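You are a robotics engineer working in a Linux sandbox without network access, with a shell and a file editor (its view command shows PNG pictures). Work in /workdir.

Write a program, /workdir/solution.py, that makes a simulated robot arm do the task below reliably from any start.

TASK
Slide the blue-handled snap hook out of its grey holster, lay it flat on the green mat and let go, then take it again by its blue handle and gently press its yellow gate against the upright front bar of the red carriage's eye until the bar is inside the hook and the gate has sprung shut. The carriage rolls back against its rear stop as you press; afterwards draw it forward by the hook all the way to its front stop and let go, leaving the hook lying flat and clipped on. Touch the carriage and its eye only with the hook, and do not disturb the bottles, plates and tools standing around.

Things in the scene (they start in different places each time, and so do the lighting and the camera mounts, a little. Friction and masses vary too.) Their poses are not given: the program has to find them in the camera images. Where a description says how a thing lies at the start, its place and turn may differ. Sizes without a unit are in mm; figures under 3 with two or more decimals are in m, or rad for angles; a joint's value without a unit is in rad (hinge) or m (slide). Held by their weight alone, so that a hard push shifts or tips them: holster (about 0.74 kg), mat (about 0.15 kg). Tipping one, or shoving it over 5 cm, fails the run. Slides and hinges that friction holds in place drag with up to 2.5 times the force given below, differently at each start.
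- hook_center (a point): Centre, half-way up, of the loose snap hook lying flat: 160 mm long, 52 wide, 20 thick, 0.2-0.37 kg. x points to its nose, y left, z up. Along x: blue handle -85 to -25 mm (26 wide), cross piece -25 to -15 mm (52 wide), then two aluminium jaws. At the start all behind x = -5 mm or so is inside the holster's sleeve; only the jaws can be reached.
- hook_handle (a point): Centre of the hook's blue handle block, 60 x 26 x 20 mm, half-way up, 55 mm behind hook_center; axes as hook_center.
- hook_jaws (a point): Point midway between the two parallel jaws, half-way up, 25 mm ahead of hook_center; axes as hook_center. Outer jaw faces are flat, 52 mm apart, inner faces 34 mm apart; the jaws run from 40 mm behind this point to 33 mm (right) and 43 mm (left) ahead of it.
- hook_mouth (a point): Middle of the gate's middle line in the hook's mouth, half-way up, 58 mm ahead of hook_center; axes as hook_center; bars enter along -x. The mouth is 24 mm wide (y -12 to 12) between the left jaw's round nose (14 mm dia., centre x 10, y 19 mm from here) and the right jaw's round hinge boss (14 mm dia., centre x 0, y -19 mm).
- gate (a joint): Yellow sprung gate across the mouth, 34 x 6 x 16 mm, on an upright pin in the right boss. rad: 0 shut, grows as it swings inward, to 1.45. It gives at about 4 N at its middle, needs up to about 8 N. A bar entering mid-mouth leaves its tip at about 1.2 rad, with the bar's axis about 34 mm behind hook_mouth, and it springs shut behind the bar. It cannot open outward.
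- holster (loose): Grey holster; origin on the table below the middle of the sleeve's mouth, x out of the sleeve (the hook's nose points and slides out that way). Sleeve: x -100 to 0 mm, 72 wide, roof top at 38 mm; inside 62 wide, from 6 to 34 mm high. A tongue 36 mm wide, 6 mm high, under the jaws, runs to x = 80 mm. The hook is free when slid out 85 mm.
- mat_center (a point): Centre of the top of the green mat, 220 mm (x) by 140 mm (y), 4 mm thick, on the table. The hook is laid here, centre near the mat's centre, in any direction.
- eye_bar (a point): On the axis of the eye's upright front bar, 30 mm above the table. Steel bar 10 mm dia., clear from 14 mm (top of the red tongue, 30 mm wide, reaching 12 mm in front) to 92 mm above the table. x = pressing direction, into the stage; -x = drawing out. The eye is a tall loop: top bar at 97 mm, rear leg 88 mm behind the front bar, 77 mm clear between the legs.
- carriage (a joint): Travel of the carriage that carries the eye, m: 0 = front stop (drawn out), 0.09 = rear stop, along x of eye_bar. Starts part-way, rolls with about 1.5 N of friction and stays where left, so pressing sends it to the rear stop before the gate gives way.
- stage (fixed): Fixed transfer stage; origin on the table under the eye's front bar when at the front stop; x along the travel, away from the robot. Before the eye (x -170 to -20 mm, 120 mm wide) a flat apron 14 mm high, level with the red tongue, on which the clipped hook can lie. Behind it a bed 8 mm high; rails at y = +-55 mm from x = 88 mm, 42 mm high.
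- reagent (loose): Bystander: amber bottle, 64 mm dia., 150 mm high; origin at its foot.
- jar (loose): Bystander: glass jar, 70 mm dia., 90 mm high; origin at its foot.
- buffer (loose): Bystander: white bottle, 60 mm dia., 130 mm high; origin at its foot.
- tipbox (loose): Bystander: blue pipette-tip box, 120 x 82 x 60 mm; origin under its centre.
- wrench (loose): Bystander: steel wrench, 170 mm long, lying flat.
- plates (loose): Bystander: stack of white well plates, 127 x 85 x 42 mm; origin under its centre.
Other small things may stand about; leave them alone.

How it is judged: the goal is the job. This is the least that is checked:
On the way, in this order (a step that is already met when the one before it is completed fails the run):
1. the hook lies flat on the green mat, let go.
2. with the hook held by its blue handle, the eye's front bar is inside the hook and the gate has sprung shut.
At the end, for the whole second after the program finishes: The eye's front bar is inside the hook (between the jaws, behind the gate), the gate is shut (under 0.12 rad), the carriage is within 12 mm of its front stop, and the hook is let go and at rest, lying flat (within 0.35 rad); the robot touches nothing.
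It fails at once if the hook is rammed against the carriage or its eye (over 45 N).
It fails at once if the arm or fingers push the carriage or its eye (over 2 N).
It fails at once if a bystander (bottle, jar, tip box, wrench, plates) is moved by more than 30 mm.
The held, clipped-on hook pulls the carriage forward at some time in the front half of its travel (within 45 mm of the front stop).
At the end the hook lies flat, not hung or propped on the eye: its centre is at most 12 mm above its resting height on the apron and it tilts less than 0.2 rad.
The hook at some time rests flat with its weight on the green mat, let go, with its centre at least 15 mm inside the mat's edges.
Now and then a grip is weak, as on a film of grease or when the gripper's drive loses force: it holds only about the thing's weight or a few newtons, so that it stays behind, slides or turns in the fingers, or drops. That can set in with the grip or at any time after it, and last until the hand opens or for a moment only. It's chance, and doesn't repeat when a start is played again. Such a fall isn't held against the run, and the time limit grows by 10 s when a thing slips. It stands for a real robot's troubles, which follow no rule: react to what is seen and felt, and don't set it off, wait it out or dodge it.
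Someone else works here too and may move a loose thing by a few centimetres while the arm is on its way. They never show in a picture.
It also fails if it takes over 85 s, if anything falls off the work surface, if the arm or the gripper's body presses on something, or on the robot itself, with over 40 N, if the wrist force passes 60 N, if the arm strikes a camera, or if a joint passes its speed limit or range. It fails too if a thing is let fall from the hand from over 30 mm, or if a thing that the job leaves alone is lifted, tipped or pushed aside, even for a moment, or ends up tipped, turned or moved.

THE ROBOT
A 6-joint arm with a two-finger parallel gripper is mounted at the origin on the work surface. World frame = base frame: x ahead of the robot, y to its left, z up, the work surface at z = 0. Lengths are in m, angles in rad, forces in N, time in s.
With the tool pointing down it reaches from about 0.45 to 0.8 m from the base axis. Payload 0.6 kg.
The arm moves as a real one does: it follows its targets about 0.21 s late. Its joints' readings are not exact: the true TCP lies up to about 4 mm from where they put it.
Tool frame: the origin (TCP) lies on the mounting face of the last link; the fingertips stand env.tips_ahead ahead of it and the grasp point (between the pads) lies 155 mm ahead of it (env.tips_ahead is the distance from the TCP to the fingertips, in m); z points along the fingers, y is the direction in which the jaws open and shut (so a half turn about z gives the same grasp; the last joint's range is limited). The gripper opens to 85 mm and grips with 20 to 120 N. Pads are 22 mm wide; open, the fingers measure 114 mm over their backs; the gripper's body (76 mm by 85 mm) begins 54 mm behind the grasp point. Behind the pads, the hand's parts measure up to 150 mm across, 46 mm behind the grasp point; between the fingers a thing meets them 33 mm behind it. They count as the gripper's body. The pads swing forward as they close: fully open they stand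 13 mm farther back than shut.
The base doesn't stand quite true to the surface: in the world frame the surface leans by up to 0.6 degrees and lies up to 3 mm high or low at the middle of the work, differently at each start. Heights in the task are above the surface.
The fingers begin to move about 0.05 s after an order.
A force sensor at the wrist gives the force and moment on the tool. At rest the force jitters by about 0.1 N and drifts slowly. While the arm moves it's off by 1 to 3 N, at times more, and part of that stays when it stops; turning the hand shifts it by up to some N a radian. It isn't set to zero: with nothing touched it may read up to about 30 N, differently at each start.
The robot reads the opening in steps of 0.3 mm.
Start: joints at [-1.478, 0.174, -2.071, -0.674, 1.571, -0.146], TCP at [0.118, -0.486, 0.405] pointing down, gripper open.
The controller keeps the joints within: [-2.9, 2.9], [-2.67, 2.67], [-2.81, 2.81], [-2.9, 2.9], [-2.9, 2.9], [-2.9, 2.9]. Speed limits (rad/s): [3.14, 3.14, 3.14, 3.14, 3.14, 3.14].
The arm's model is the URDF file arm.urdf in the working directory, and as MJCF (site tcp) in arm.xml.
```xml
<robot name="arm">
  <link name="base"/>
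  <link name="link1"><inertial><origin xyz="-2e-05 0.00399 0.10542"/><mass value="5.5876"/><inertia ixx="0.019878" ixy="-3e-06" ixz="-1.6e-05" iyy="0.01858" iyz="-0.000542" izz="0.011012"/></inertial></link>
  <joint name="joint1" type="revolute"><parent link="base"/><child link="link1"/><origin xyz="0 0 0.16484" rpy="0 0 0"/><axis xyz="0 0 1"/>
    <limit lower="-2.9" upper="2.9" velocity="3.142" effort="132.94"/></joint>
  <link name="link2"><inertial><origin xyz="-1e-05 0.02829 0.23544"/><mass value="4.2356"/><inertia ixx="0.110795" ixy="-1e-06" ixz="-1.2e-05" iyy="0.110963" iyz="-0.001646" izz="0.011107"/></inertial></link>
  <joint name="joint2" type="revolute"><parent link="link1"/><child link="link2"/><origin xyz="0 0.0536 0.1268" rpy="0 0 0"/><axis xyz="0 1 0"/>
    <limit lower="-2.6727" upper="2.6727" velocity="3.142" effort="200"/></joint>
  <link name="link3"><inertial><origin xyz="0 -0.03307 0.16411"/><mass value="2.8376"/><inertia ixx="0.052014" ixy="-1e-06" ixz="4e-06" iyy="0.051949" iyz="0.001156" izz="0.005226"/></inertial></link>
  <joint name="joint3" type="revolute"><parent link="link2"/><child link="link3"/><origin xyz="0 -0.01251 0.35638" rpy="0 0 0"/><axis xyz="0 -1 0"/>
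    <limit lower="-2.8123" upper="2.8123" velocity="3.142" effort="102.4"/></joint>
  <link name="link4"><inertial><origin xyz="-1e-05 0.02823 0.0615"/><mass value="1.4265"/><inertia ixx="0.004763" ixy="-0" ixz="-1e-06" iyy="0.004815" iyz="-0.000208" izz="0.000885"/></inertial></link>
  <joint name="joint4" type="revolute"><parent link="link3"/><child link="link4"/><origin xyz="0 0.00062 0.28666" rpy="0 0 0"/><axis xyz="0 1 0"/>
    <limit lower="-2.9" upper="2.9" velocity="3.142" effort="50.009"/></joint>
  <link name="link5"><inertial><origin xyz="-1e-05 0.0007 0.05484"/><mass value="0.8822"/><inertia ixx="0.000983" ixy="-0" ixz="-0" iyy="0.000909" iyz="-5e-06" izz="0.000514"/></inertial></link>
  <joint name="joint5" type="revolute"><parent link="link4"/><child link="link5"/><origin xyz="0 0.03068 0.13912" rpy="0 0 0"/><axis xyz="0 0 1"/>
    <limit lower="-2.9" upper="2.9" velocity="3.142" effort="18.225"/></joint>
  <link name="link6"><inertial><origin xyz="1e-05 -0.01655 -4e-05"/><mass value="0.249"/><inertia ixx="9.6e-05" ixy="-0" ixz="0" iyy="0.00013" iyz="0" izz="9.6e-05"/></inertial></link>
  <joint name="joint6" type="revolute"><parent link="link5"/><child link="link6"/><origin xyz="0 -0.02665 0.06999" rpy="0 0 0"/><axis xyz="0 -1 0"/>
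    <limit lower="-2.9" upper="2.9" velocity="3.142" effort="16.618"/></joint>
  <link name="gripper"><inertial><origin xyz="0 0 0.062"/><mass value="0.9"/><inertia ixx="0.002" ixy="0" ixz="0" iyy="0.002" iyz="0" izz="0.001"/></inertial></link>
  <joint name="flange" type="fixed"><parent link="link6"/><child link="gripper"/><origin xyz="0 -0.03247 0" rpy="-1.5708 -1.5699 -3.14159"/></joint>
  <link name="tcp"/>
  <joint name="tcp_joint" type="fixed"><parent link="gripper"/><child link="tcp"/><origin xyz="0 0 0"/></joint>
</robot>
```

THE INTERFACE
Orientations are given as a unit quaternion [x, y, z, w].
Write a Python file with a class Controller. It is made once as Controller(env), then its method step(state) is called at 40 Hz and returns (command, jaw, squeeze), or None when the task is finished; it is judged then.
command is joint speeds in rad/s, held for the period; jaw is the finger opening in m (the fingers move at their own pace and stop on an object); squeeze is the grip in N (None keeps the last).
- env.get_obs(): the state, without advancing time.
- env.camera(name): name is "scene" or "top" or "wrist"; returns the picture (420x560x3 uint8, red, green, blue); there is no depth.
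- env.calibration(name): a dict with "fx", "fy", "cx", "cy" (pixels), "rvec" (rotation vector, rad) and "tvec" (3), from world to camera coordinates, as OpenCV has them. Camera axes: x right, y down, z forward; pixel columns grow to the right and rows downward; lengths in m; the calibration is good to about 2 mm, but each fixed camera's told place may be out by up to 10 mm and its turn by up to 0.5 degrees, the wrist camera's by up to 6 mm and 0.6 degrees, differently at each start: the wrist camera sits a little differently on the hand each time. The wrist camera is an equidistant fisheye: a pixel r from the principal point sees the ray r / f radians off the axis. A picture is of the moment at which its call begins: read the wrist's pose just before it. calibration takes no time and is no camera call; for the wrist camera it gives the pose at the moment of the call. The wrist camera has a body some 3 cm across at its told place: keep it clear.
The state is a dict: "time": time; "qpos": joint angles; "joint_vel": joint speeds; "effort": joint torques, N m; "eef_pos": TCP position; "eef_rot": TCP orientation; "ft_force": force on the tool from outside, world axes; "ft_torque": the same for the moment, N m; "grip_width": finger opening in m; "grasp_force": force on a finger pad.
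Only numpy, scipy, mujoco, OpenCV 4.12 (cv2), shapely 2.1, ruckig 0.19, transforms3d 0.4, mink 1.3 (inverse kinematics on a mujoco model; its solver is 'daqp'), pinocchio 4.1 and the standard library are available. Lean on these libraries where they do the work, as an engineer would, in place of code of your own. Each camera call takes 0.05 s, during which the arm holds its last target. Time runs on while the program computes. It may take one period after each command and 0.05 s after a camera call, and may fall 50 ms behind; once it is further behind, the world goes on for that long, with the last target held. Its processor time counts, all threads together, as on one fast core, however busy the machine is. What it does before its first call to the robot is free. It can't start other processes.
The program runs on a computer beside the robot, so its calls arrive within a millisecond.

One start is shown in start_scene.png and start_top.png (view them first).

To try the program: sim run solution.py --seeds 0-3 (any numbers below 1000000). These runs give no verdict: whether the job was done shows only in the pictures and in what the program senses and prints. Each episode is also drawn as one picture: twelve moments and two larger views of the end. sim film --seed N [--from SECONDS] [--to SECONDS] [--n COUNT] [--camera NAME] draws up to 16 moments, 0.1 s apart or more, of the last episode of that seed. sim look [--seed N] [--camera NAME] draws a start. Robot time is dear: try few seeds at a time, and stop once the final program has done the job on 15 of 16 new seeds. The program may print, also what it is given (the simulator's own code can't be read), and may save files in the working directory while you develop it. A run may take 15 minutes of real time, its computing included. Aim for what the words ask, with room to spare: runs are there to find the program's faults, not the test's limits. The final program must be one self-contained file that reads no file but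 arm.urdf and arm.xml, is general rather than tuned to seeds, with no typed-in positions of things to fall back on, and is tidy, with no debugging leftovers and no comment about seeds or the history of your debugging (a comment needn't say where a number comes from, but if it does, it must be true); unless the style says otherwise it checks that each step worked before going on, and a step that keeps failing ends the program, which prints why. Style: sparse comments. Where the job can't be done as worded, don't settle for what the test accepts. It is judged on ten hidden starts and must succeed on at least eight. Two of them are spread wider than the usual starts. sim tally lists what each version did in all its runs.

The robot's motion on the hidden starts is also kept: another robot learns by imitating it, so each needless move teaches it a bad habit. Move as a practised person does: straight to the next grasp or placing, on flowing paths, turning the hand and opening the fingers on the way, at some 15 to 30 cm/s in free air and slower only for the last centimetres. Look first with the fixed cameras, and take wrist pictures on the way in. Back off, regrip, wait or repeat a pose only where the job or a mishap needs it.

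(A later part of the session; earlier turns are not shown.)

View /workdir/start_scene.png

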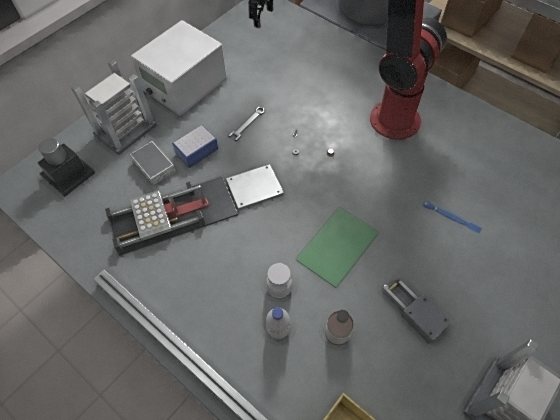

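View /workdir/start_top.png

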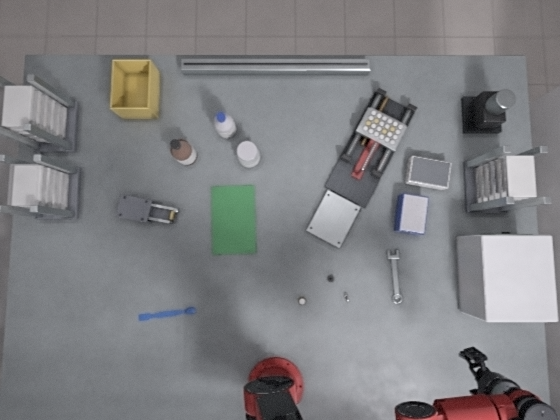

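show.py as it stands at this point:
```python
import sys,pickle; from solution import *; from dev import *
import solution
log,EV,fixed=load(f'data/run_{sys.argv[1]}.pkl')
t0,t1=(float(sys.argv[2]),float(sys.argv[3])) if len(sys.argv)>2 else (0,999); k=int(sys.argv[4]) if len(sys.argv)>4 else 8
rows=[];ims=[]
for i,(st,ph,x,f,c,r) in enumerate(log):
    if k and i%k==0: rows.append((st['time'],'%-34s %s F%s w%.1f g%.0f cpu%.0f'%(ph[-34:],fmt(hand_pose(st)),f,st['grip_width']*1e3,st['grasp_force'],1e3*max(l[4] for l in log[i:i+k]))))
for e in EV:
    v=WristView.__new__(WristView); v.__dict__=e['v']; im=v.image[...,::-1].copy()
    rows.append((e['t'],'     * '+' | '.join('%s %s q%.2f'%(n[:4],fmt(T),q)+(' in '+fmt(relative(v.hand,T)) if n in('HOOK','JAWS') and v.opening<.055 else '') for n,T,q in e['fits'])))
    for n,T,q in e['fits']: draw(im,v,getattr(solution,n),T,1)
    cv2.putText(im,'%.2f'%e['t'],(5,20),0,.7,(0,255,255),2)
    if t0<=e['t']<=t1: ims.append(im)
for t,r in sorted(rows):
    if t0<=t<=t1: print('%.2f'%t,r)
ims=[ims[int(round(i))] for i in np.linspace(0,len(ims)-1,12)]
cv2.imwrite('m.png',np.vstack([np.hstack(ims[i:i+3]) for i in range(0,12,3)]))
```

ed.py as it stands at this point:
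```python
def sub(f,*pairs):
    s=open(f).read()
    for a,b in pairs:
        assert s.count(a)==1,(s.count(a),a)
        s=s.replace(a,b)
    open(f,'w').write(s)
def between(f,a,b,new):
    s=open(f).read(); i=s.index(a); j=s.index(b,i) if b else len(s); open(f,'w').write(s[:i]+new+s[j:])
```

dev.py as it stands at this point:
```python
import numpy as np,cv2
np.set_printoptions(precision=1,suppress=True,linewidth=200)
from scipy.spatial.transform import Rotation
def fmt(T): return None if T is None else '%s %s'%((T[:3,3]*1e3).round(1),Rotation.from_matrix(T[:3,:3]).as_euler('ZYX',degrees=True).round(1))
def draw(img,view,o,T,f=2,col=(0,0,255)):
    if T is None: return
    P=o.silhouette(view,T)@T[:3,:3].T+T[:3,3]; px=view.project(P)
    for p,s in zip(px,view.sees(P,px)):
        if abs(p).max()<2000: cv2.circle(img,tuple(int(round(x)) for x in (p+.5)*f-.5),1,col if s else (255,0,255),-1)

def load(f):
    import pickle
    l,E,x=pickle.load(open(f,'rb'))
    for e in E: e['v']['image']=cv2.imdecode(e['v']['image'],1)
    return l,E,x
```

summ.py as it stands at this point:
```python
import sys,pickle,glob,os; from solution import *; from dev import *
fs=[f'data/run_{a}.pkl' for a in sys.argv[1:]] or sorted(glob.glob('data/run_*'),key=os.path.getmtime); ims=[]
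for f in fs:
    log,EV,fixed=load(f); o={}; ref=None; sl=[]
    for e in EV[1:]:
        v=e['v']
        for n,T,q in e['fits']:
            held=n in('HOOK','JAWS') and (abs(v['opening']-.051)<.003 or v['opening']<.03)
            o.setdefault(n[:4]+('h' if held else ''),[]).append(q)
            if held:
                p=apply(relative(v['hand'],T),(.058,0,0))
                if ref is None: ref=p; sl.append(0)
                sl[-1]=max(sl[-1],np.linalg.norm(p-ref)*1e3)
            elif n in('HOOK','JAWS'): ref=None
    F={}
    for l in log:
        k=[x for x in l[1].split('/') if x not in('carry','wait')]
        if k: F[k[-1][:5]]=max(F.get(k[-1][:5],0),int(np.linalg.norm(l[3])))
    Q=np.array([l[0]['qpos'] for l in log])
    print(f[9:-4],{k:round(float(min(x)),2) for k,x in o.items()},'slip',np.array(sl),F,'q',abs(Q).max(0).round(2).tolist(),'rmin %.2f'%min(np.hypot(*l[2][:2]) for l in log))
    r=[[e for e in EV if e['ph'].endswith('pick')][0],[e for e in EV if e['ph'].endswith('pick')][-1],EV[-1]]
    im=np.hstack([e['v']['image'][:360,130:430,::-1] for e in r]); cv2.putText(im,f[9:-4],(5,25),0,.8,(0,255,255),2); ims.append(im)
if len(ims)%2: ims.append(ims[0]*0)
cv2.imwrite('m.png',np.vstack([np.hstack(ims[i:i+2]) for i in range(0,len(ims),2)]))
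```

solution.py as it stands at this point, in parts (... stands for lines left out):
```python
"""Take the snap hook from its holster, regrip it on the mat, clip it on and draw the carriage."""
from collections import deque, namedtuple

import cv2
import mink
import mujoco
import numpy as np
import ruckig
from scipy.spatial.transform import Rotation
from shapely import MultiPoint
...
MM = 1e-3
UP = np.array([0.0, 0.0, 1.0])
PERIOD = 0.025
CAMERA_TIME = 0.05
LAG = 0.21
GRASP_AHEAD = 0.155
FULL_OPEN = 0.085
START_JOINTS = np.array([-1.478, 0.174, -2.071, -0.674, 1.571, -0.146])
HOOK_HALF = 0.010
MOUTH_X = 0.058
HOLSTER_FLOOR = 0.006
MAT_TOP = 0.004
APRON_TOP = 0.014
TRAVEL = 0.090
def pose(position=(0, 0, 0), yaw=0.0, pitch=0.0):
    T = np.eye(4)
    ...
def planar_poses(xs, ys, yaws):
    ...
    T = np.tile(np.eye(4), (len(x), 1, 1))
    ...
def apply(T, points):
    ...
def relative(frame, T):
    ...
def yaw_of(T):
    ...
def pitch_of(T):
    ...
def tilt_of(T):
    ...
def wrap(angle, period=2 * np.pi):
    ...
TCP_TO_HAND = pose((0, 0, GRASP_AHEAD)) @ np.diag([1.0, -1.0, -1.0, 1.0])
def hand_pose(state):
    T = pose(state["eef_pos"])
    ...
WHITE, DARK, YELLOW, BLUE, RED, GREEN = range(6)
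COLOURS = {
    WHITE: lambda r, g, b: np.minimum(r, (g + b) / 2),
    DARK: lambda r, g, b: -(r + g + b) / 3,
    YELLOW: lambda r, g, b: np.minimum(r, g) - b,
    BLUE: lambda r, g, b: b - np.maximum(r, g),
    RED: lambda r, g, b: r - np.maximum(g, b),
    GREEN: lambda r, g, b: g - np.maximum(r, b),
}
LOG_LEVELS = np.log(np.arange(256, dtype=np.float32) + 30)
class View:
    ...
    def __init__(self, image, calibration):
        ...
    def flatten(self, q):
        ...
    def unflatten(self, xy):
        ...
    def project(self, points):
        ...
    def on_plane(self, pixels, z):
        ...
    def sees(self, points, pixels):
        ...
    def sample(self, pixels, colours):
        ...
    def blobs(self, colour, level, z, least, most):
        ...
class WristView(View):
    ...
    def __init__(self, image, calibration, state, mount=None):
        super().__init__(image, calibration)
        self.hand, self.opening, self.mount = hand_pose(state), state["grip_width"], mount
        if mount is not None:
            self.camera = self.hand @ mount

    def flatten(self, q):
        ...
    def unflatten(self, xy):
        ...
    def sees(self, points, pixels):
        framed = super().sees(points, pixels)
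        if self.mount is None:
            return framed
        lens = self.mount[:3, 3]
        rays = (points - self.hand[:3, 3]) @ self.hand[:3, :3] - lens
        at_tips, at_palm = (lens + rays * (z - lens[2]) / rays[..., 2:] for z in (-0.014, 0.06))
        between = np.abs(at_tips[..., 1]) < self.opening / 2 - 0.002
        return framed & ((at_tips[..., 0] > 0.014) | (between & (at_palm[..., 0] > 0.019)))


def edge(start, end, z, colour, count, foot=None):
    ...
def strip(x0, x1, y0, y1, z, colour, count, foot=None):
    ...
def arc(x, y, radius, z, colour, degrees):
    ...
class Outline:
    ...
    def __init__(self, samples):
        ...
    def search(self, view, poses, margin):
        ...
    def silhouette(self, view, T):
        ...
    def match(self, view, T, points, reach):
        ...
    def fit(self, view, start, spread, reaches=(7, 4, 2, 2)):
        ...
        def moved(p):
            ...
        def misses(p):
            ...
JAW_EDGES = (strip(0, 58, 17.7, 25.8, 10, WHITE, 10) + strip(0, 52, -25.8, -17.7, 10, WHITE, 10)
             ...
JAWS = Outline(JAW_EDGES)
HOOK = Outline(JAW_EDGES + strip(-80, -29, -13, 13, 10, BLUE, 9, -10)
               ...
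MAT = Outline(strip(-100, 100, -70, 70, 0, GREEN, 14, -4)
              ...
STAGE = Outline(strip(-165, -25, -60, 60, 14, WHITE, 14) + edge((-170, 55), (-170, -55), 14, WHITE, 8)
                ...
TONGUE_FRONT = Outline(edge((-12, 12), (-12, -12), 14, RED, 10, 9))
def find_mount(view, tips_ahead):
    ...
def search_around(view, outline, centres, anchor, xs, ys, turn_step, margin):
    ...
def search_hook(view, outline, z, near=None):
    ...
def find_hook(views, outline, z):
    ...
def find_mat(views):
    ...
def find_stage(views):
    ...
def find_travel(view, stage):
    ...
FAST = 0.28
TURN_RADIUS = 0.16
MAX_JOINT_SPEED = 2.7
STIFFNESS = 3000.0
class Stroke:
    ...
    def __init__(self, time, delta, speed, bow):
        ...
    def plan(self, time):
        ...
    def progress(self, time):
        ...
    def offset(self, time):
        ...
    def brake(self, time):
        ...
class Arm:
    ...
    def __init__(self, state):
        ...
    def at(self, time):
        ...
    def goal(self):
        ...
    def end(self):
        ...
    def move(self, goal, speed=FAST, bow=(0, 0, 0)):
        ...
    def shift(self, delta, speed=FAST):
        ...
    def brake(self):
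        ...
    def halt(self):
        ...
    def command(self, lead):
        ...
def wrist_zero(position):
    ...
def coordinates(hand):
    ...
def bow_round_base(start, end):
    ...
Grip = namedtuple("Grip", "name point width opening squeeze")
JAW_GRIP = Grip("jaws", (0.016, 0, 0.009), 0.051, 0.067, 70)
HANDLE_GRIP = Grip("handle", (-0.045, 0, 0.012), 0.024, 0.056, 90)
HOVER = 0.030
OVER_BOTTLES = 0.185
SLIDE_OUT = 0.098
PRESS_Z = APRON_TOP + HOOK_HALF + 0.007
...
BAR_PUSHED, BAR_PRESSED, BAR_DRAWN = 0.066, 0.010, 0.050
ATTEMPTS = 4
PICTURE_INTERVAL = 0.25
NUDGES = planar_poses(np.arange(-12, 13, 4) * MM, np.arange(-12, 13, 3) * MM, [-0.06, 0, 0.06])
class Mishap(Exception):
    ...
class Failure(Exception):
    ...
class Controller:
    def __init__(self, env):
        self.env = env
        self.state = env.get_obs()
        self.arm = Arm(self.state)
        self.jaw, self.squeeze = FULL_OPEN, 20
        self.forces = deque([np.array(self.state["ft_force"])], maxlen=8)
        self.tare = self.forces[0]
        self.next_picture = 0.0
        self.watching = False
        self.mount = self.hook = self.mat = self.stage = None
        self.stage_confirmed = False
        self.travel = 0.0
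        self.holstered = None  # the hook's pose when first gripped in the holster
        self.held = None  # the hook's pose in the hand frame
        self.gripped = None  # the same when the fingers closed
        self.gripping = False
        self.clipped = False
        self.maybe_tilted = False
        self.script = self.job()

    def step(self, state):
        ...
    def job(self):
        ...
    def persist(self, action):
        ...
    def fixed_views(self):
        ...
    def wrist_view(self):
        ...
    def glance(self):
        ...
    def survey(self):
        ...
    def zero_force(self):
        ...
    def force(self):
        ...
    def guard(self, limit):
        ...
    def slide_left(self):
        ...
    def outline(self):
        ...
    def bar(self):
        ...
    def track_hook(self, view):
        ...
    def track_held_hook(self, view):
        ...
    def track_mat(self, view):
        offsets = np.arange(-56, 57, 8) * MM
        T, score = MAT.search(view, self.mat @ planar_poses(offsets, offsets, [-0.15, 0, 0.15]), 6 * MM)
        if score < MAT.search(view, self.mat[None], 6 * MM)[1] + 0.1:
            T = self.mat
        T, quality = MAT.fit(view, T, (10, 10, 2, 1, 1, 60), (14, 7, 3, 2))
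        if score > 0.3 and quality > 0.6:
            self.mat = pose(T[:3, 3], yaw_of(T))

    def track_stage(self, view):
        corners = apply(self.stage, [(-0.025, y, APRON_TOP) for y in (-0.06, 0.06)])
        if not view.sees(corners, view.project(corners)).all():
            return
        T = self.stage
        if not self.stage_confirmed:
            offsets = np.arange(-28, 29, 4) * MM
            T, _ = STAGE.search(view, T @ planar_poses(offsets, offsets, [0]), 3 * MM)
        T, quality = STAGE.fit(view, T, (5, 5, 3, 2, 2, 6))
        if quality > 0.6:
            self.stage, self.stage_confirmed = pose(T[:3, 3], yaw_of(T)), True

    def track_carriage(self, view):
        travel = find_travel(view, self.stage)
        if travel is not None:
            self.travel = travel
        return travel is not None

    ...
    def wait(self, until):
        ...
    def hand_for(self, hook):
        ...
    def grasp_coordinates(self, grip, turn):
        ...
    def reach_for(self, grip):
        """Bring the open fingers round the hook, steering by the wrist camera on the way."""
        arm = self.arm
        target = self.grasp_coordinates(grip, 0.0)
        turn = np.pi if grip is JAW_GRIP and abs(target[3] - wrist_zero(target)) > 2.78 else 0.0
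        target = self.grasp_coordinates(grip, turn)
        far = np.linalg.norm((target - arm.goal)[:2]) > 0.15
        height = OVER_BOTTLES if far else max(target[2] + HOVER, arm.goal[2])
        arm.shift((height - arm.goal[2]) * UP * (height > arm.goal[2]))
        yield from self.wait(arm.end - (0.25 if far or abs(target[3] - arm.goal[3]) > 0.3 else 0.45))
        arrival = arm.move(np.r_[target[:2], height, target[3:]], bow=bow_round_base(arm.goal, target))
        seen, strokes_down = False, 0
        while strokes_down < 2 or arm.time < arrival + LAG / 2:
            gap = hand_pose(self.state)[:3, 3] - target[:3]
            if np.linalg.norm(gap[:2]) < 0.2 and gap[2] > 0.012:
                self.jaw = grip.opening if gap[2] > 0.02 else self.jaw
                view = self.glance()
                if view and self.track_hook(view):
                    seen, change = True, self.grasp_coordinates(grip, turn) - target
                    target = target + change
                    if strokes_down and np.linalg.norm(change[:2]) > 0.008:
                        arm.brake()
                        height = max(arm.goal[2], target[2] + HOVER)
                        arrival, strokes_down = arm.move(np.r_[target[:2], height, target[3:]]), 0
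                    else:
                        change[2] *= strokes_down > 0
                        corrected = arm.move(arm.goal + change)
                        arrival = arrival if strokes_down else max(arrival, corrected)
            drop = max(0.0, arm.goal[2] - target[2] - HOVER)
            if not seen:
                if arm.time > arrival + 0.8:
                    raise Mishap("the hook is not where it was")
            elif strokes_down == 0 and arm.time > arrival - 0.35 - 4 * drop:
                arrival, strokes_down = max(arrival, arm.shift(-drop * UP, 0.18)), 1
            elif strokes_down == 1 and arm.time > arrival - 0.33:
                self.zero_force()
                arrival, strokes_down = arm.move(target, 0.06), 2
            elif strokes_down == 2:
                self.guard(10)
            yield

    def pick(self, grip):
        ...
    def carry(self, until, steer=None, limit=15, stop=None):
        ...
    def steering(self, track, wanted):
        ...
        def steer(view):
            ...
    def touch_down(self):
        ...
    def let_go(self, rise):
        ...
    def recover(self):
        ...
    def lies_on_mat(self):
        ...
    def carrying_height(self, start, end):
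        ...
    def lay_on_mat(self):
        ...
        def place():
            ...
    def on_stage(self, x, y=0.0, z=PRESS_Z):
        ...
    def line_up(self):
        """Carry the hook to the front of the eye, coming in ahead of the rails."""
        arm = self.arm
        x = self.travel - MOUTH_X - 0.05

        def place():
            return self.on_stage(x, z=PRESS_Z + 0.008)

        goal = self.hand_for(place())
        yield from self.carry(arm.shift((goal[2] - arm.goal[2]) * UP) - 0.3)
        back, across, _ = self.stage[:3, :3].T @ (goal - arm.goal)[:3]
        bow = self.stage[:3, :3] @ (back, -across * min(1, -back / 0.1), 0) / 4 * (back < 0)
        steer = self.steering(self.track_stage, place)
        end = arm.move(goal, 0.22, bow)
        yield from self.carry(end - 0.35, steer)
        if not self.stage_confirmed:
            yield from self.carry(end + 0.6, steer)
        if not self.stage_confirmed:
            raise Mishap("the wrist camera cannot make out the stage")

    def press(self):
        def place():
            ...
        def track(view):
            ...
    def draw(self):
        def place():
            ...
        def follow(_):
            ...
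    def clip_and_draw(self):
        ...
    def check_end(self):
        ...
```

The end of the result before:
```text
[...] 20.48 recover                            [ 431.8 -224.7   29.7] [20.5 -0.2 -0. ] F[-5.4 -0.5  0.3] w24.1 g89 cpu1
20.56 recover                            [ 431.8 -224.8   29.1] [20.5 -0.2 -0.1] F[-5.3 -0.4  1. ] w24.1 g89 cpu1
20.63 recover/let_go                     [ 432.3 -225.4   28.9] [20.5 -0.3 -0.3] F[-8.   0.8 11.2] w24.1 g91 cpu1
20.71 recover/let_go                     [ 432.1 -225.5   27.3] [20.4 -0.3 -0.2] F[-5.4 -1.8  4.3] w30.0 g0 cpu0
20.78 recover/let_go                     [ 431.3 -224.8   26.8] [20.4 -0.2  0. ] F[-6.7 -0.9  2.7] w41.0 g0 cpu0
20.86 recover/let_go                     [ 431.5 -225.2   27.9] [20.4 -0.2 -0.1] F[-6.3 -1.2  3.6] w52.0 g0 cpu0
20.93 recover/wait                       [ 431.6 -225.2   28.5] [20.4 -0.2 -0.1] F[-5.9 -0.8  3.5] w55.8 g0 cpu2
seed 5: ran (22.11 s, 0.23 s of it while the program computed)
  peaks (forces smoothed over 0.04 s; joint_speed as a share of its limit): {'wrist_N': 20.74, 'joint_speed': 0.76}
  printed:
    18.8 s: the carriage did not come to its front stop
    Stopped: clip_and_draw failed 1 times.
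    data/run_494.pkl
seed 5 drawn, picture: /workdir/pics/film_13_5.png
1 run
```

```bash
cd /workdir; python3 show.py 346 0 23 0 | grep -oE '^[0-9.]+|(STAG|MAT)[^|]*' | grep -B1 -E 'STAG|MAT' | tr '\n' ' ' | sed 's/q[01]\.[0-9]* /&\n/g'; python3 show.py 494 0 .2 0; python3 show.py 494 11 20 8 | cut -c1-190
```

View /workdir/m.png

```text
0.15 MAT [433.   11.8   4. ] [176.5  -0.   -0. ] q1.00 
 STAG [ 525.9 -203.1   -0. ] [21.2 -0.   0. ] q0.98 
 -- 5.58 MAT [416.2  38.6  -2.1] [175.4  -0.    0. ] q1.00 
5.83 MAT [416.1  38.6  -2.7] [175.5  -0.   -0. ] q1.00 
6.08 MAT [416.6  39.1  -3. ] [175.6   0.   -0. ] q0.96 
6.33 MAT [417.3  38.9  -2.9] [175.9   0.   -0. ] q0.83 
6.58 MAT [417.4  39.3  -2.8] [175.6   0.   -0. ] q0.82 
6.83 MAT [417.7  39.5  -2.8] [175.7   0.   -0. ] q0.94 
7.08 MAT [418.   39.2  -2.7] [175.7   0.   -0. ] q0.87 
7.33 MAT [417.6  39.4  -2. ] [175.4   0.   -0. ] q0.86 
7.58 MAT [417.9  39.7  -2.2] [175.4   0.   -0. ] q1.00 
-- 12.18 STAG [ 525.4 -208.5    0.2] [20.9 -0.   0. ] q0.39 
12.43 STAG [ 519.8 -192.5    2.1] [20.3 -0.  -0. ] q0.73 
12.68 STAG [ 520.7 -193.7    4.4] [20.3 -0.  -0. ] q0.65 
12.93 STAG [ 520.5 -193.2    5.6] [20.3 -0.  -0. ] q0.67 
13.18 STAG [ 520.4 -193.1    5.9] [20.2  0.  -0. ] q0.65 
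13.43 STAG [ 519.9 -192.8    6.9] [20.3 -0.  -0. ] q0.57 
13.68 STAG [ 520.6 -192.2    6.7] [20.3 -0.  -0. ] q0.56 
13.93 STAG [ 521.9 -191.7    5.9] [20.2 -0.  -0. ] q0.62 
14.18 STAG [ 523.4 -190.9    5.8] [20.2  0.  -0. ] q0.58 
0.15      * MAT [423.3  40.1   4. ] [174.4   0.   -0. ] q1.00 | STAG [ 597.5 -127.4   -0. ] [ 3.1  0.  -0. ] q1.00 | TONG [ 623.8 -125.9   -0. ] [ 3.1  0.  -0. ] q1.00
11.08      * HOOK [422.9  37.2   9.9] [3.5 0.  0. ] q0.90 in [ 44.9   0.1 -12.8] [-0.2  0.2  0. ]
11.18 clip_and_draw/line_up/carry        [378.1  34.2  22.7] [ 3.7 -0.2 -0. ] F[-0.5 -0.   2.9] w24.1 g91 cpu8
11.33      * HOOK [423.1  37.2  10.3] [3.5 0.8 0. ] q0.87 in [ 45.    0.1 -12.5] [-0.1  0.9  0. ]
11.43 clip_and_draw/line_up/carry        [376.6  34.3  25. ] [3.7 0.2 0. ] F[ 0.5  0.1 -7. ] w24.1 g90 cpu9
11.58      * HOOK [421.8  37.2  19.2] [3.5 1.4 0. ] q0.84 in [ 44.9   0.1 -12.8] [-0.1  1.2  0. ]
11.68 clip_and_draw/line_up/carry        [378.1  33.   43.6] [3.7 0.  0. ] F[ 0.9  0.3 -5.7] w24.1 g90 cpu10
11.83      * HOOK [424.4  31.9  34.8] [3.5 1.3 0.1] q0.88 in [ 44.9   0.2 -12.9] [-0.3  1.1  0. ]
11.93 clip_and_draw/line_up/carry        [387.9  13.6  50.1] [3.7 0.2 0.1] F[ 0.9  0.2 -6.1] w24.1 g90 cpu13
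12.08      * HOOK [441.1   1.3  37.2] [3.4 1.4 0.1] q0.88 in [ 45.    0.3 -12.9] [-0.3  1.2  0. ]
12.18 clip_and_draw/line_up/carry        [411.2 -28.4  50.3] [3.6 0.2 0.1] F[ 1.1 -0.2 -5.4] w24.1 g90 cpu9
12.33      * HOOK [466.1 -44.   37. ] [3.2 1.4 0.1] q0.93 in [ 44.9   0.3 -12.8] [-0.3  1.2  0. ]
12.43 clip_and_draw/line_up/carry        [437.1 -75.6  49.9] [3.4 0.2 0.1] F[ 0.9 -0.1 -5.9] w24.1 g90 cpu16
12.58      * HOOK [491.7 -90.9  36.7] [3.  1.9 0.1] q0.90 in [ 45.    0.4 -12.6] [-0.4  1.7  0. ] | STAG [ 595.  -112.7   -2.3] [ 2.8 -0.   0. ] q0.73
12.68 clip_and_draw/line_up/carry        [ 459.5 -116.7   50.5] [3.3 0.1 0.1] F[ 1.1 -1.1 -6.5] w24.1 g90 cpu14
12.83      * HOOK [ 509.4 -122.6   37.7] [3.1 1.3 0.1] q0.86 in [ 45.    0.3 -13. ] [-0.2  1.3  0. ] | STAG [ 594.4 -115.8   -2.3] [ 2.9 -0.  -0. ] q0.31
12.93 clip_and_draw/line_up/carry        [ 468.  -128.1   50.6] [ 3.3 -0.1  0. ] F[ 1.4 -0.2 -6.6] w24.1 g90 cpu13
13.08      * HOOK [ 513.2 -122.4   36.8] [3.1 1.  0.1] q0.86 in [ 45.    0.4 -13. ] [-0.2  1.1 -0. ] | STAG [ 597.5 -117.3   -4.6] [ 2.3 -0.   0. ] q0.35
13.18 clip_and_draw/line_up/carry        [ 468.6 -121.4   49.5] [ 3.3 -0.1  0. ] F[ 0.8  0.1 -6.8] w24.1 g90 cpu14
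13.33      * HOOK [ 513.6 -117.5   36.6] [3.1 1.  0. ] q0.84 in [ 45.    0.4 -13. ] [-0.2  1.1  0. ] | STAG [ 597.6 -117.7   -5.8] [ 2.3 -0.   0. ] q0.22
13.43 clip_and_draw/press/carry          [ 468.7 -120.1   49.5] [ 3.3 -0.2 -0. ] F[ 0.9 -0.3 -6.5] w24.1 g90 cpu11
13.58      * HOOK [ 513.7 -117.    36.6] [ 3.1  1.  -0. ] q0.84 in [ 45.    0.3 -13. ] [-0.2  1.1  0. ] | STAG [ 597.5 -116.9   -6. ] [ 2.2 -0.   0. ] q0.27
13.68 clip_and_draw/press/carry          [ 470.4 -119.2   47.7] [ 3.2 -0.1  0. ] F[ 0.2 -0.2 -6.4] w24.1 g90 cpu11
13.83      * HOOK [ 520.4 -115.7   32.8] [ 2.9  0.6 -0. ] q0.81 in [ 44.9   0.3 -13.1] [-0.2  0.8 -0. ] | STAG [ 596.9 -115.7   -1.6] [2.1 0.  0. ] q0.27
13.93 clip_and_draw/press/carry          [ 485.7 -117.1   42.5] [ 3.1 -0.1  0. ] F[ 0.9  0.  -6.2] w24.1 g90 cpu13
14.08      * HOOK [ 537.9 -113.8   28.8] [2.8 0.7 0. ] q0.84 in [ 44.7   0.3 -13.1] [-0.2  0.9 -0. ] | STAG [ 595.  -115.1   -1.4] [ 3.1 -0.  -0. ] q0.38
14.18 clip_and_draw/press/carry          [ 505.2 -115.9   41.5] [ 3.1 -0.2 -0. ] F[ 0.4  0.3 -6.2] w24.1 g90 cpu14
14.33      * HOOK [ 557.7 -112.7   28.5] [2.7 0.7 0. ] q0.80 in [ 44.8   0.3 -12.8] [-0.4  0.9  0. ] | STAG [ 595.6 -114.9   -1.8] [ 3.1 -0.  -0. ] q0.29
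14.43 clip_and_draw/press/carry          [ 523.8 -114.8   40.3] [3. 0. 0.] F[-2.4 -0.2 -6.6] w24.1 g90 cpu10
14.58      * HOOK [ 576.4 -111.8   26.9] [2.9 0.7 0. ] q0.76 in [ 44.5   0.2 -13.5] [-0.1  0.7  0. ]
14.68 clip_and_draw/press/carry          [ 544.5 -113.9   40.8] [ 3.  -0.1 -0. ] F[-2.6 -0.1 -6.3] w24.1 g90 cpu8
14.83      * HOOK [ 597.3 -111.    28.4] [3.  1.3 0. ] q0.73 in [ 44.9   0.1 -12.5] [-0.   1.4  0. ]
14.93 clip_and_draw/press/carry          [ 563.7 -113.    41.2] [ 3.  -0.2 -0. ] F[-2.5 -0.3 -6.9] w24.1 g90 cpu10
15.08      * HOOK [ 612.  -112.6   27. ] [ 2.6  1.4 -0.2] q0.81 in [ 44.6  -0.1 -12.9] [-0.2  1.3  0. ]
15.18 clip_and_draw/press/carry          [ 573.8 -116.    40.1] [ 2.5  0.3 -0.4] F[-11.9  -5.5  -4.2] w24.1 g90 cpu11
15.33      * HOOK [ 620.9 -116.5   25.8] [ 1.5  2.1 -0.5] q0.83 in [ 44.7  -0.6 -12.6] [-0.8  1.5  0. ]
15.43 clip_and_draw/press/carry          [ 580.2 -119.    37.3] [ 2.1  0.9 -0.7] F[-16.  -11.6  -6.6] w24.1 g91 cpu10
15.58      * HOOK [ 629.6 -118.9   23.9] [ 1.2  0.6 -0.7] q0.74 in [ 44.4  -0.8 -13.7] [-1.  -0.1  0.1]
15.68 clip_and_draw/press/carry          [ 594.8 -118.1   40.7] [ 2.6  0.2 -0.7] F[ -4.1 -11.3  -7.6] w24.1 g90 cpu11
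15.83      * HOOK [ 644.9 -117.    29.4] [ 2.1 -0.1 -0.7] q0.67 in [ 44.9  -0.7 -12.7] [-0.7 -0.   0. ]
15.93 clip_and_draw/press/carry          [ 605.8 -118.6   41.9] [ 2.7 -0.  -0.8] F[ -4.1 -13.2  -6.5] w24.1 g90 cpu9
16.08      * HOOK [ 654.2 -117.6   28.7] [ 2.  -0.6 -0.8] q0.64 in [ 44.7  -0.7 -13. ] [-0.7 -0.6  0.1]
16.18 clip_and_draw/press/carry          [ 615.4 -119.1   41.6] [ 2.7  0.1 -0.9] F[ -3.9 -14.9  -6.8] w24.1 g90 cpu7
16.33      * HOOK [ 665.7 -112.9   28.6] [ 2.9  0.2 -0.6] q0.76 in [ 44.3  -0.1 -14.4] [-0.2  0.5  0. ]
16.43 clip_and_draw/press/carry          [ 626.4 -114.9   42.2] [ 3.1 -0.2 -0.5] F[-0.1 -9.3 -6.6] w24.1 g90 cpu9
16.58      * HOOK [ 672.6 -112.3   27.4] [ 2.6 -0.6 -0.5] q0.66 in [ 44.    0.2 -15. ] [-0.4 -0.4  0. ]
16.68 clip_and_draw/draw/carry           [ 630.  -114.4   42.3] [ 2.8 -0.2 -0.5] F[-0.  -8.2 -6.3] w24.1 g90 cpu11
16.83      * HOOK [ 674.1 -112.1   27.3] [ 2.3 -0.3 -0.5] q0.63 in [ 44.1   0.4 -15.2] [-0.3 -0.1  0. ]
16.93 clip_and_draw/draw/carry           [ 624.7 -114.5   42.9] [ 2.6 -0.4 -0.6] F[ 4.2 -9.1 -6.4] w24.1 g90 cpu10
17.08      * HOOK [ 662.3 -113.4   31.4] [ 2.6  2.  -0.5] q0.70 in [ 45.2  -0.4 -12. ] [0.1 2.4 0. ]
17.18 clip_and_draw/draw/carry           [ 603.4 -115.5   43. ] [ 2.6 -0.4 -0.5] F[ 4.4 -8.2 -6.5] w24.1 g90 cpu10
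17.33      * HOOK [ 639.1 -114.5   31.6] [ 2.3  1.4 -0.5] q0.72 in [ 45.2  -0.5 -11.9] [-0.3  1.8  0. ]
17.43 clip_and_draw/draw/carry           [ 579.5 -116.8   43.4] [ 2.6 -0.5 -0.5] F[ 4.8 -7.7 -6.6] w24.1 g90 cpu7
17.58      * HOOK [ 614.8 -116.    31.6] [ 2.2  1.7 -0.5] q0.72 in [ 45.   -0.4 -12.3] [-0.3  2.2  0. ]
17.68 clip_and_draw/draw/carry           [ 554.9 -118.4   43.6] [ 2.6 -0.5 -0.5] F[ 4.4 -8.  -7.7] w24.1 g90 cpu7
17.83      * HOOK [ 590.4 -117.5   31.7] [ 2.3  2.1 -0.5] q0.74 in [ 45.2  -0.4 -12.3] [-0.3  2.7  0. ]
17.93 clip_and_draw/draw/carry           [ 530.4 -119.9   43.7] [ 2.6 -0.6 -0.5] F[-0.2 -0.2  0.5] w24.1 g90 cpu1
18.13 clip_and_draw/draw/carry           [ 516.  -120.8   43.8] [ 2.6 -0.6 -0.5] F[-0.4  0.4  0.5] w24.1 g90 cpu1
18.33 clip_and_draw/draw/carry           [ 509.4 -121.2   43.8] [ 2.6 -0.6 -0.6] F[-0.5  0.6  0.2] w24.1 g90 cpu1
18.53 clip_and_draw/draw/carry           [ 504.9 -121.5   43.9] [ 2.6 -0.6 -0.6] F[ 0.  -0.4 -0.2] w24.1 g90 cpu1
18.73 recover/wait                       [ 503.3 -121.8   45.6] [ 2.7 -1.  -0.6] F[ 6.6 -0.1 -0.8] w24.1 g90 cpu11
18.78      * HOOK [ 548.7 -120.    33.6] [ 2.1  1.4 -0.6] q0.75 in [ 45.2  -0.2 -12.7] [-0.5  2.3  0. ] | TONG [ 631.1 -110.9   -2.3] [2.8 0.  0. ] q0.60
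18.98 recover/wait                       [ 503.3 -121.9   46.1] [ 2.7 -1.1 -0.6] F[5.2 0.6 0.6] w24.1 g90 cpu1
19.18 recover                            [ 503.4 -122.    46. ] [ 2.7 -1.  -0.6] F[3.2 1.  1.6] w24.1 g90 cpu0
19.38 recover                            [ 503.5 -122.    43. ] [ 2.7 -1.  -0.6] F[1.6 1.7 3.4] w24.1 g91 cpu1
19.58 recover                            [ 503.5 -121.9   36.5] [ 2.7 -1.  -0.6] F[1.5 1.7 3.3] w24.1 g91 cpu1
19.78 recover/let_go                     [ 503.8 -122.    30.8] [ 2.8 -1.2 -0.7] F[-7.9  5.  20.9] w24.1 g93 cpu1
19.98 recover/let_go                     [ 501.7 -119.    26.9] [ 3.  -0.7 -0.2] F[-3.2  8.5  4.2] w48.4 g0 cpu1
```

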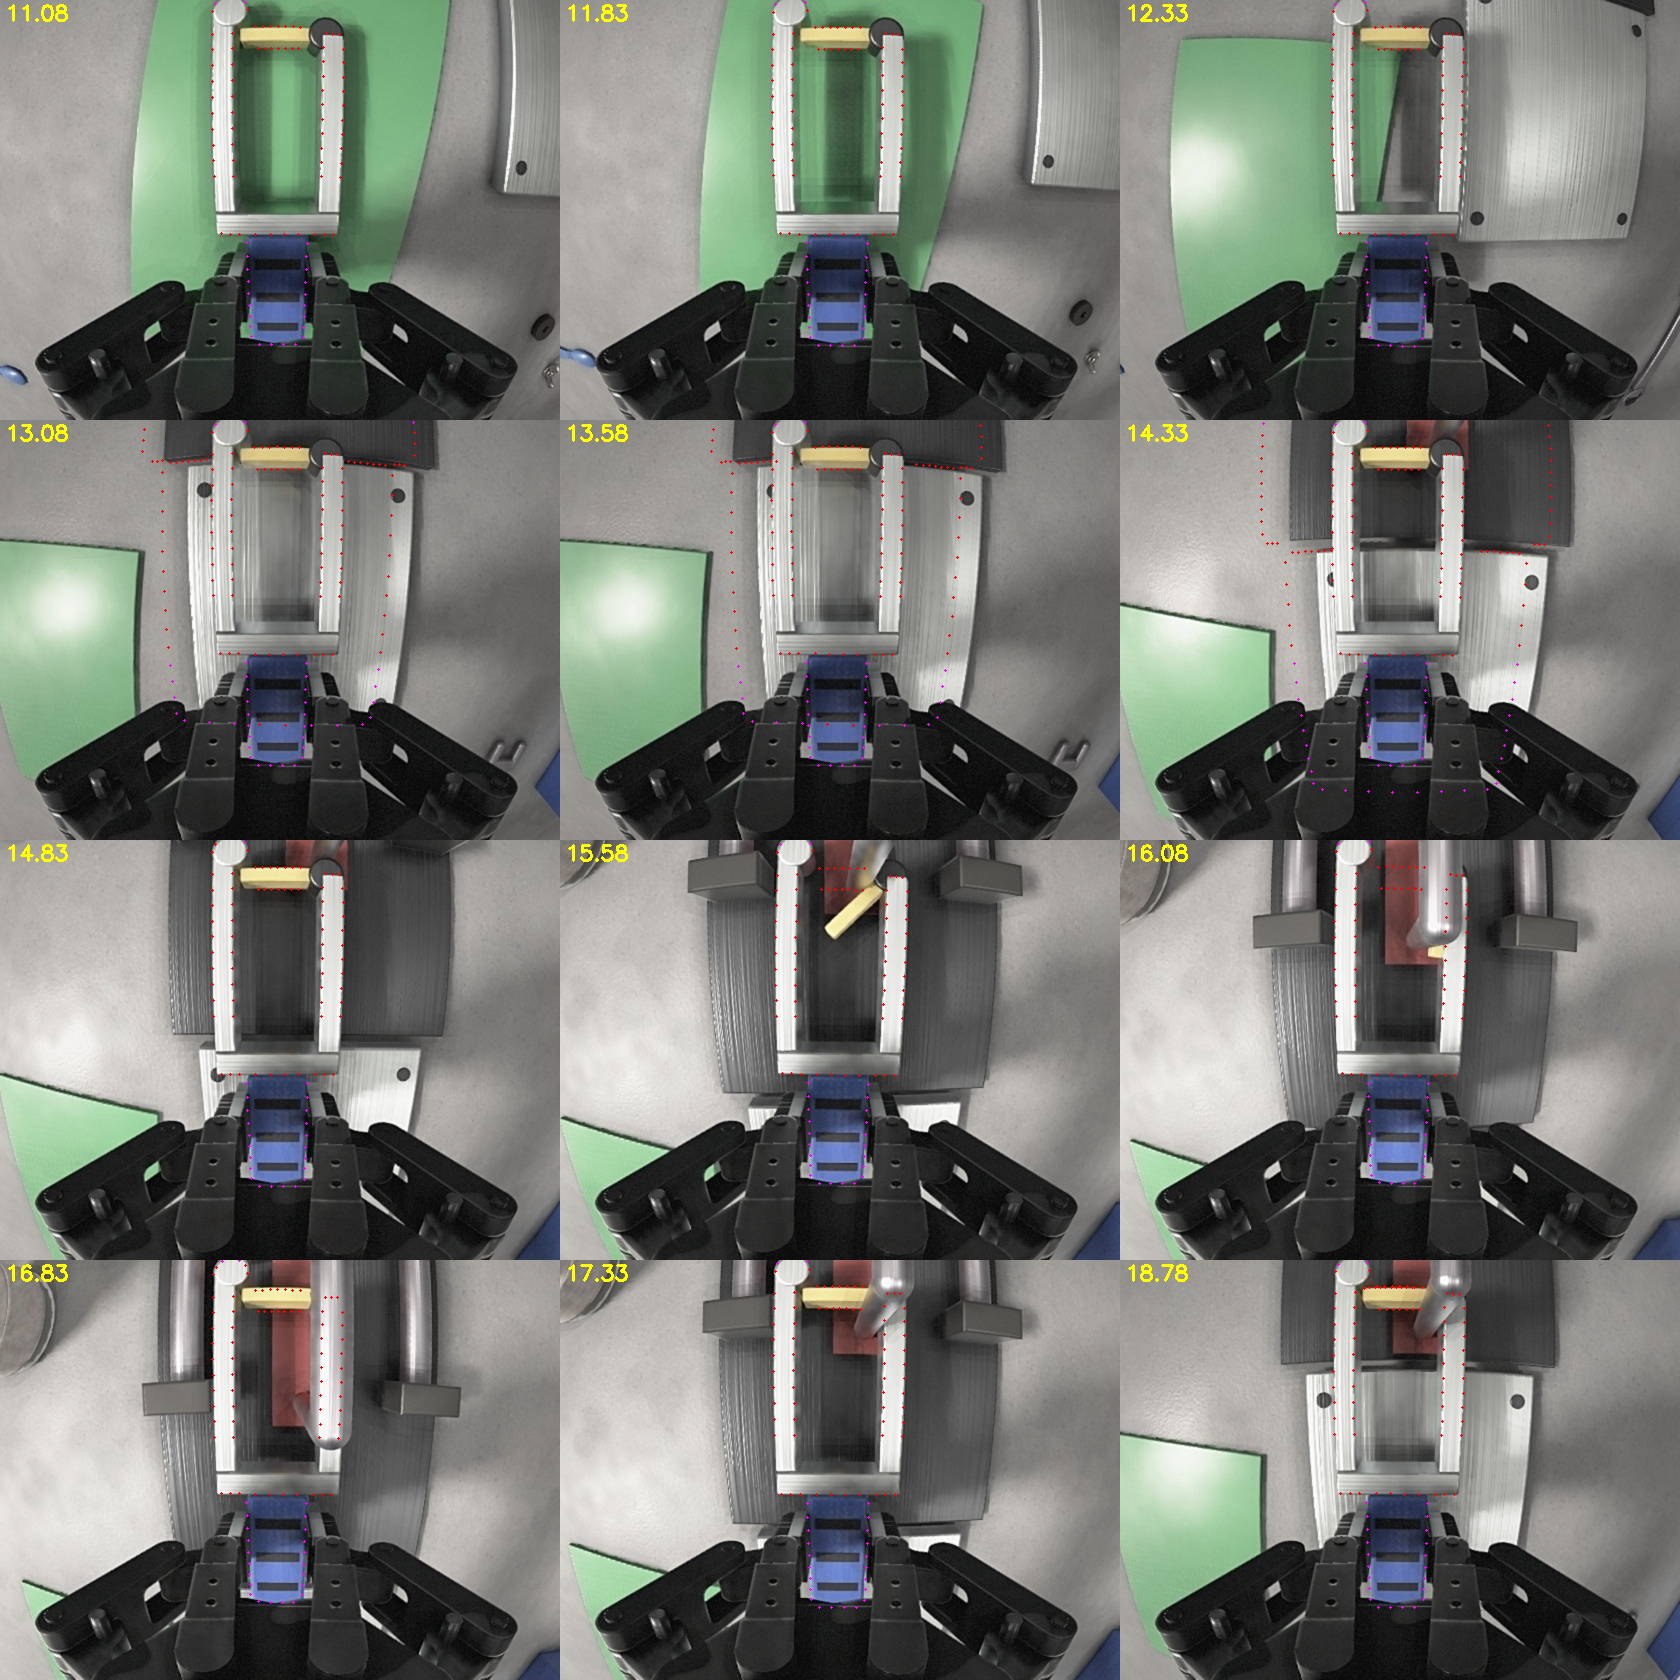

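```bash
cd /workdir; python3 - <<'E'
from ed import *
sub('part1.py',("from collections","import copy\nfrom collections"),
('''        if mount is not None:
            self.camera = self.hand @ mount
''','''        self.hook = None
        if mount is not None:
            self.camera = self.hand @ mount

    def past(self, hook):
        """The same view, without what the hook hides."""
        view = copy.copy(self)
        view.hook = hook
        return view
'''),
('''        lens = self.mount[:3, 3]
''','''        if self.hook is not None:
            for z in (-HOOK_HALF, HOOK_HALF):
                x, y = self.crossing(points, self.hook, z)
                framed &= (np.abs(x + 0.005) > 0.084) | (np.abs(y) > 0.03)
        lens = self.mount[:3, 3]
'''))
between('part1.py','        lens = self.mount[:3, 3]','def edge(','''        x, y = self.crossing(points, self.hand, -0.014)
        past_palm = self.crossing(points, self.hand, 0.06)[0] > 0.019
        return framed & ((x > 0.014) | (past_palm & (np.abs(y) < self.opening / 2 - 0.002)))

    def crossing(self, points, frame, z):
        """x and y at which the lines of sight to the points cross a frame's plane at height z."""
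        lens = relative(frame, self.camera)[:3, 3]
        rays = (points - self.camera[:3, 3]) @ frame[:3, :3]
        return np.moveaxis(lens[:2] + rays[..., :2] * (z - lens[2]) / rays[..., 2:], -1, 0)


''')
between('part2.py','    def track_stage','    def track_carriage','''    def track_stage(self, view):
        view = view.past(self.hook)
        corners = apply(self.stage, [(-0.022, y, APRON_TOP) for y in (-0.05, 0.05)])
        if not view.sees(corners, view.project(corners)).any():
            return
        offsets = np.arange(-28, 29, 4) * MM
        found, _ = STAGE.search(view, self.stage @ planar_poses(offsets, offsets, [0]), 4 * MM)
        fits = [STAGE.fit(view, T, (5, 5, 5, 2, 2, 8), (12, 6, 3, 2)) for T in (self.stage, found)]
        T, quality = fits[int(fits[1][1] > fits[0][1] + 0.05)]
        if quality > 0.75:
            self.stage, self.stage_seen = pose(T[:3, 3], yaw_of(T)), self.arm.time

''')
sub('part2.py',("self.stage_confirmed = False","self.stage_seen = -np.inf"),
("        offsets = np.arange(-56, 57, 8) * MM\n","        view = view.past(self.hook)\n        offsets = np.arange(-56, 57, 8) * MM\n"),
('''        if not self.stage_confirmed:
            yield from self.carry(end + 0.6, steer)
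        if not self.stage_confirmed:
''','''        if self.stage_seen < 0:
            yield from self.carry(end + 1.0, steer)
        if self.stage_seen < 0:
'''),
('''            drop = max(0.0''','''            elif self.stage_seen < 0 and 0.05 < relative(hand_pose(self.state), self.stage)[0, 3] < 0.19:
                view = self.glance()
                if view:
                    self.track_stage(view)
            drop = max(0.0'''))
E
cat part1.py part2.py > solution.py
cat > t8.py <<'E'
import glob,types,time; from solution import *; from dev import *
for f in sorted(glob.glob('data/run_*')):
    log,EV,fixed=load(f); c=Controller.__new__(Controller); c.arm=types.SimpleNamespace(time=0); c.stage=[x[1] for x in EV[0]['fits'] if x[0]=='STAGE'][0]; print(f,fmt(c.stage))
    Q=[]; of=Outline.fit
    STAGE.fit=lambda *a:(Q.append(of(STAGE,*a)),Q[-1])[1]
    for e in EV[1:]:
        d={n:T for n,T,q in e['fits']}
        if 'HOOK' in d and ('STAGE' in d or 'line_up' in e['ph']):
            v=WristView.__new__(WristView); v.__dict__=dict(e['v'],hook=None); v.image=LOG_LEVELS[v.image]; c.hook=d['HOOK']; Q.clear(); t=time.time(); c.track_stage(v)
            if Q: print('  %.1f'%e['t'],fmt(c.stage),[round(float(q[1]),2) for q in Q],int((time.time()-t)*1e3))
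E
python3 t8.py
python3 - <<'E'
from solution import *
for lean in (0,.15,.3):
  o=[]
  for r in (.30,.32,.34,.36,.38,.40,.45,.8):
    a=Arm(dict(qpos=np.array([0,.9,-2.3,-1.6,1.57,0]),time=0)); a.base=np.array([r,0,.022,0,lean])
    for i in range(30): a.command(0)
    o.append((r,a.model.q[2:4].round(2).tolist()))
  print(lean,o)
E
```

```text
data/run_346.pkl [ 525.9 -203.1   -0. ] [21.2 -0.   0. ]
  11.7 [ 518.3 -196.7   -2.7] [20.4  0.   0. ] [0.48, 0.93] 11
  11.9 [ 519.  -198.1   -3.5] [20.2  0.   0. ] [0.96, 0.96] 10
  12.2 [ 519.6 -193.7   -3. ] [20.2  0.   0. ] [1.0, 1.0] 10
  12.4 [ 520.4 -192.8    1.5] [19.9  0.   0. ] [0.84, 0.84] 11
  12.7 [ 520.4 -192.8    1.5] [19.9  0.   0. ] [0.61, 0.74] 11
  12.9 [ 522.8 -197.4   -6.3] [20.1  0.   0. ] [0.67, 0.81] 11
  13.2 [ 522.8 -197.4   -6.3] [20.1  0.   0. ] [0.71, 0.71] 10
  13.4 [ 522.8 -197.4   -6.3] [20.1  0.   0. ] [0.58, 0.58] 10
  13.7 [ 522.8 -197.4   -6.3] [20.1  0.   0. ] [0.73, 0.69] 10
  13.9 [ 522.6 -197.3   -6.1] [20.3  0.   0. ] [0.8, 0.8] 11
  14.2 [ 522.7 -197.1   -6. ] [20.3  0.   0. ] [0.83, 0.83] 10
  26.4 [ 522.7 -197.1   -6. ] [20.3  0.   0. ] [0.54, 0.54] 9
data/run_479.pkl [ 604.8 -186.4   -0. ] [27.8 -0.   0. ]
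  13.1 [ 607.6 -189.9    0.9] [27.5  0.   0. ] [1.0, 1.0] 10
  13.3 [ 607.8 -190.     2.9] [27.3  0.   0. ] [1.0, 1.0] 10
  13.6 [ 607.  -187.     2.6] [27.6  0.   0. ] [0.97, 1.0] 10
  13.8 [ 611.  -189.6   -1.3] [27.2  0.   0. ] [0.96, 0.96] 11
  14.1 [ 611.6 -189.9   -2.5] [27.2  0.   0. ] [0.89, 0.89] 10
  14.3 [ 611.3 -189.9   -2.3] [27.3  0.   0. ] [0.82, 0.82] 10
  14.6 [ 611.5 -189.8   -2.3] [27.2  0.   0. ] [0.89, 0.87] 10
  14.8 [ 611.2 -189.8   -2.3] [27.3  0.   0. ] [0.85, 0.85] 12
  15.1 [ 610.6 -189.8   -1.4] [27.1  0.   0. ] [0.79, 0.79] 12
  15.3 [ 610.9 -189.3   -1.1] [27.4  0.   0. ] [0.8, 0.8] 12
  21.1 [ 610.6 -189.5   -1.2] [27.2  0.   0. ] [0.85, 0.85] 12
data/run_480.pkl [ 567.9 -198.3    0. ] [-18.8   0.   -0. ]
  11.7 [ 554.1 -195.7    2.4] [-19.2   0.    0. ] [0.58, 0.85] 10
  12.0 [ 555.2 -201.    -6.5] [-19.4   0.    0. ] [0.86, 0.89] 11
  12.2 [ 555.2 -201.    -6.5] [-19.4   0.    0. ] [0.65, 0.65] 10
  12.5 [ 555.2 -200.8   -6.9] [-19.3   0.    0. ] [0.77, 0.77] 11
  12.7 [ 555.  -200.6   -6.9] [-19.2   0.    0. ] [0.81, 0.81] 10
  13.0 [ 555.3 -200.3   -7.2] [-19.   0.   0.] [0.79, 0.79] 11
  13.2 [ 555.3 -200.3   -7.2] [-19.   0.   0.] [0.71, 0.71] 11
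  13.5 [ 555.2 -200.4   -4.8] [-18.9   0.    0. ] [0.8, 0.8] 10
  19.4 [ 555.1 -200.6   -5.5] [-19.2   0.    0. ] [0.81, 0.81] 10
data/run_494.pkl [ 597.5 -127.4   -0. ] [ 3.1  0.  -0. ]
  12.3 [ 593.2 -126.4   -2.9] [3.2 0.  0. ] [0.91, 0.91] 9
  12.6 [ 594.9 -126.6   -0.9] [2.8 0.  0. ] [1.0, 1.0] 8
  12.8 [ 597.2 -130.4   -7.9] [2.7 0.  0. ] [0.78, 0.71] 9
  13.1 [ 597.2 -130.5   -7.8] [2.6 0.  0. ] [0.79, 0.79] 9
  13.3 [ 597.4 -130.8   -7.9] [2.4 0.  0. ] [0.8, 0.82] 9
  13.6 [ 597.3 -130.8   -7.9] [2.4 0.  0. ] [0.8, 0.8] 10
  13.8 [ 597.2 -130.7   -7.8] [2.4 0.  0. ] [0.85, 0.85] 10
  14.1 [ 597.2 -130.7   -7.8] [2.4 0.  0. ] [0.7, 0.68] 11
  14.3 [ 596.5 -129.3   -5.6] [2.7 0.  0. ] [0.86, 0.86] 11
data/run_78.pkl [519.7 -87.5  -0. ] [33. -0. -0.]
  12.8 [ 521.3 -101.8    0.4] [32.5  0.   0. ] [0.68, 0.91] 9
  13.1 [ 522.4 -104.2   -1.8] [32.2  0.   0. ] [1.0, 1.0] 9
  13.3 [ 522.8 -104.8   -1.7] [32.2  0.   0. ] [0.88, 0.88] 9
  13.6 [ 523.2 -102.4   -2. ] [32.1  0.   0. ] [0.97, 0.97] 10
  13.8 [ 523.2 -102.4   -2. ] [32.1  0.   0. ] [0.65, 0.65] 10
  14.1 [ 523.2 -102.4   -2. ] [32.1  0.   0. ] [0.48, 0.48] 9
  14.3 [ 523.2 -102.4   -2. ] [32.1  0.   0. ] [0.53, 0.53] 10
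  14.6 [ 523.2 -102.4   -2. ] [32.1  0.   0. ] [0.6, 0.57] 10
  14.8 [ 523.2 -102.4   -2. ] [32.1  0.   0. ] [0.68, 0.7] 10
  15.1 [ 523.2 -102.4   -2. ] [32.1  0.   0. ] [0.75, 0.75] 10
  15.3 [ 526.1 -104.2    0.6] [32.6  0.   0. ] [0.8, 0.82] 9
  21.3 [ 525.  -103.4   -2.6] [32.4  0.   0. ] [0.78, 0.78] 10
data/run_819.pkl [ 602.8 -242.7    0. ] [ 3.4 -0.  -0. ]
  11.8 [ 599.1 -239.4   -0.4] [2.8 0.  0. ] [0.92, 1.0] 10
  12.1 [ 599.7 -240.3   -0.5] [2.4 0.  0. ] [1.0, 1.0] 10
  12.3 [ 600.4 -242.9   -5.7] [2.3 0.  0. ] [0.94, 0.97] 10
  12.6 [ 601.1 -240.9   -4.1] [2.3 0.  0. ] [1.0, 1.0] 10
  12.8 [ 601.8 -240.2   -2.7] [2.4 0.  0. ] [0.91, 0.91] 10
  13.1 [ 602.1 -240.2   -2.5] [2.3 0.  0. ] [0.94, 0.94] 10
  13.3 [ 602.2 -240.2   -2.3] [2.3 0.  0. ] [0.9, 0.9] 10
  13.6 [ 602.1 -240.2   -2.4] [2.3 0.  0. ] [0.9, 0.9] 9
  13.8 [ 602.1 -240.2   -2.4] [2.4 0.  0. ] [0.94, 0.94] 10
  14.1 [ 602.2 -240.    -2.4] [2.3 0.  0. ] [0.94, 0.94] 10
  14.3 [ 602.2 -239.7   -2.2] [2.2 0.  0. ] [0.87, 0.87] 10
  19.7 [ 602.  -240.1   -2.3] [2.3 0.  0. ] [0.87, 0.87] 10
0 [(0.3, [-2.81, -2.58]), (0.32, [-2.81, -2.48]), (0.34, [-2.78, -2.35]), (0.36, [-2.71, -2.18]), (0.38, [-2.64, -2.05]), (0.4, [-2.57, -1.93]), (0.45, [-2.4, -1.71]), (0.8, [-0.82, -0.55])]
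0.15 [(0.3, [-2.81, -2.07]), (0.32, [-2.76, -1.94]), (0.34, [-2.69, -1.8]), (0.36, [-2.61, -1.69]), (0.38, [-2.54, -1.6]), (0.4, [-2.47, -1.52]), (0.45, [-2.3, -1.34]), (0.8, [-0.51, -0.18])]
0.3 [(0.3, [-2.7, -1.54]), (0.32, [-2.63, -1.44]), (0.34, [-2.56, -1.35]), (0.36, [-2.49, -1.28]), (0.38, [-2.42, -1.21]), (0.4, [-2.34, -1.14]), (0.45, [-2.16, -1.0]), (0.8, [0.14, 0.37])]
```

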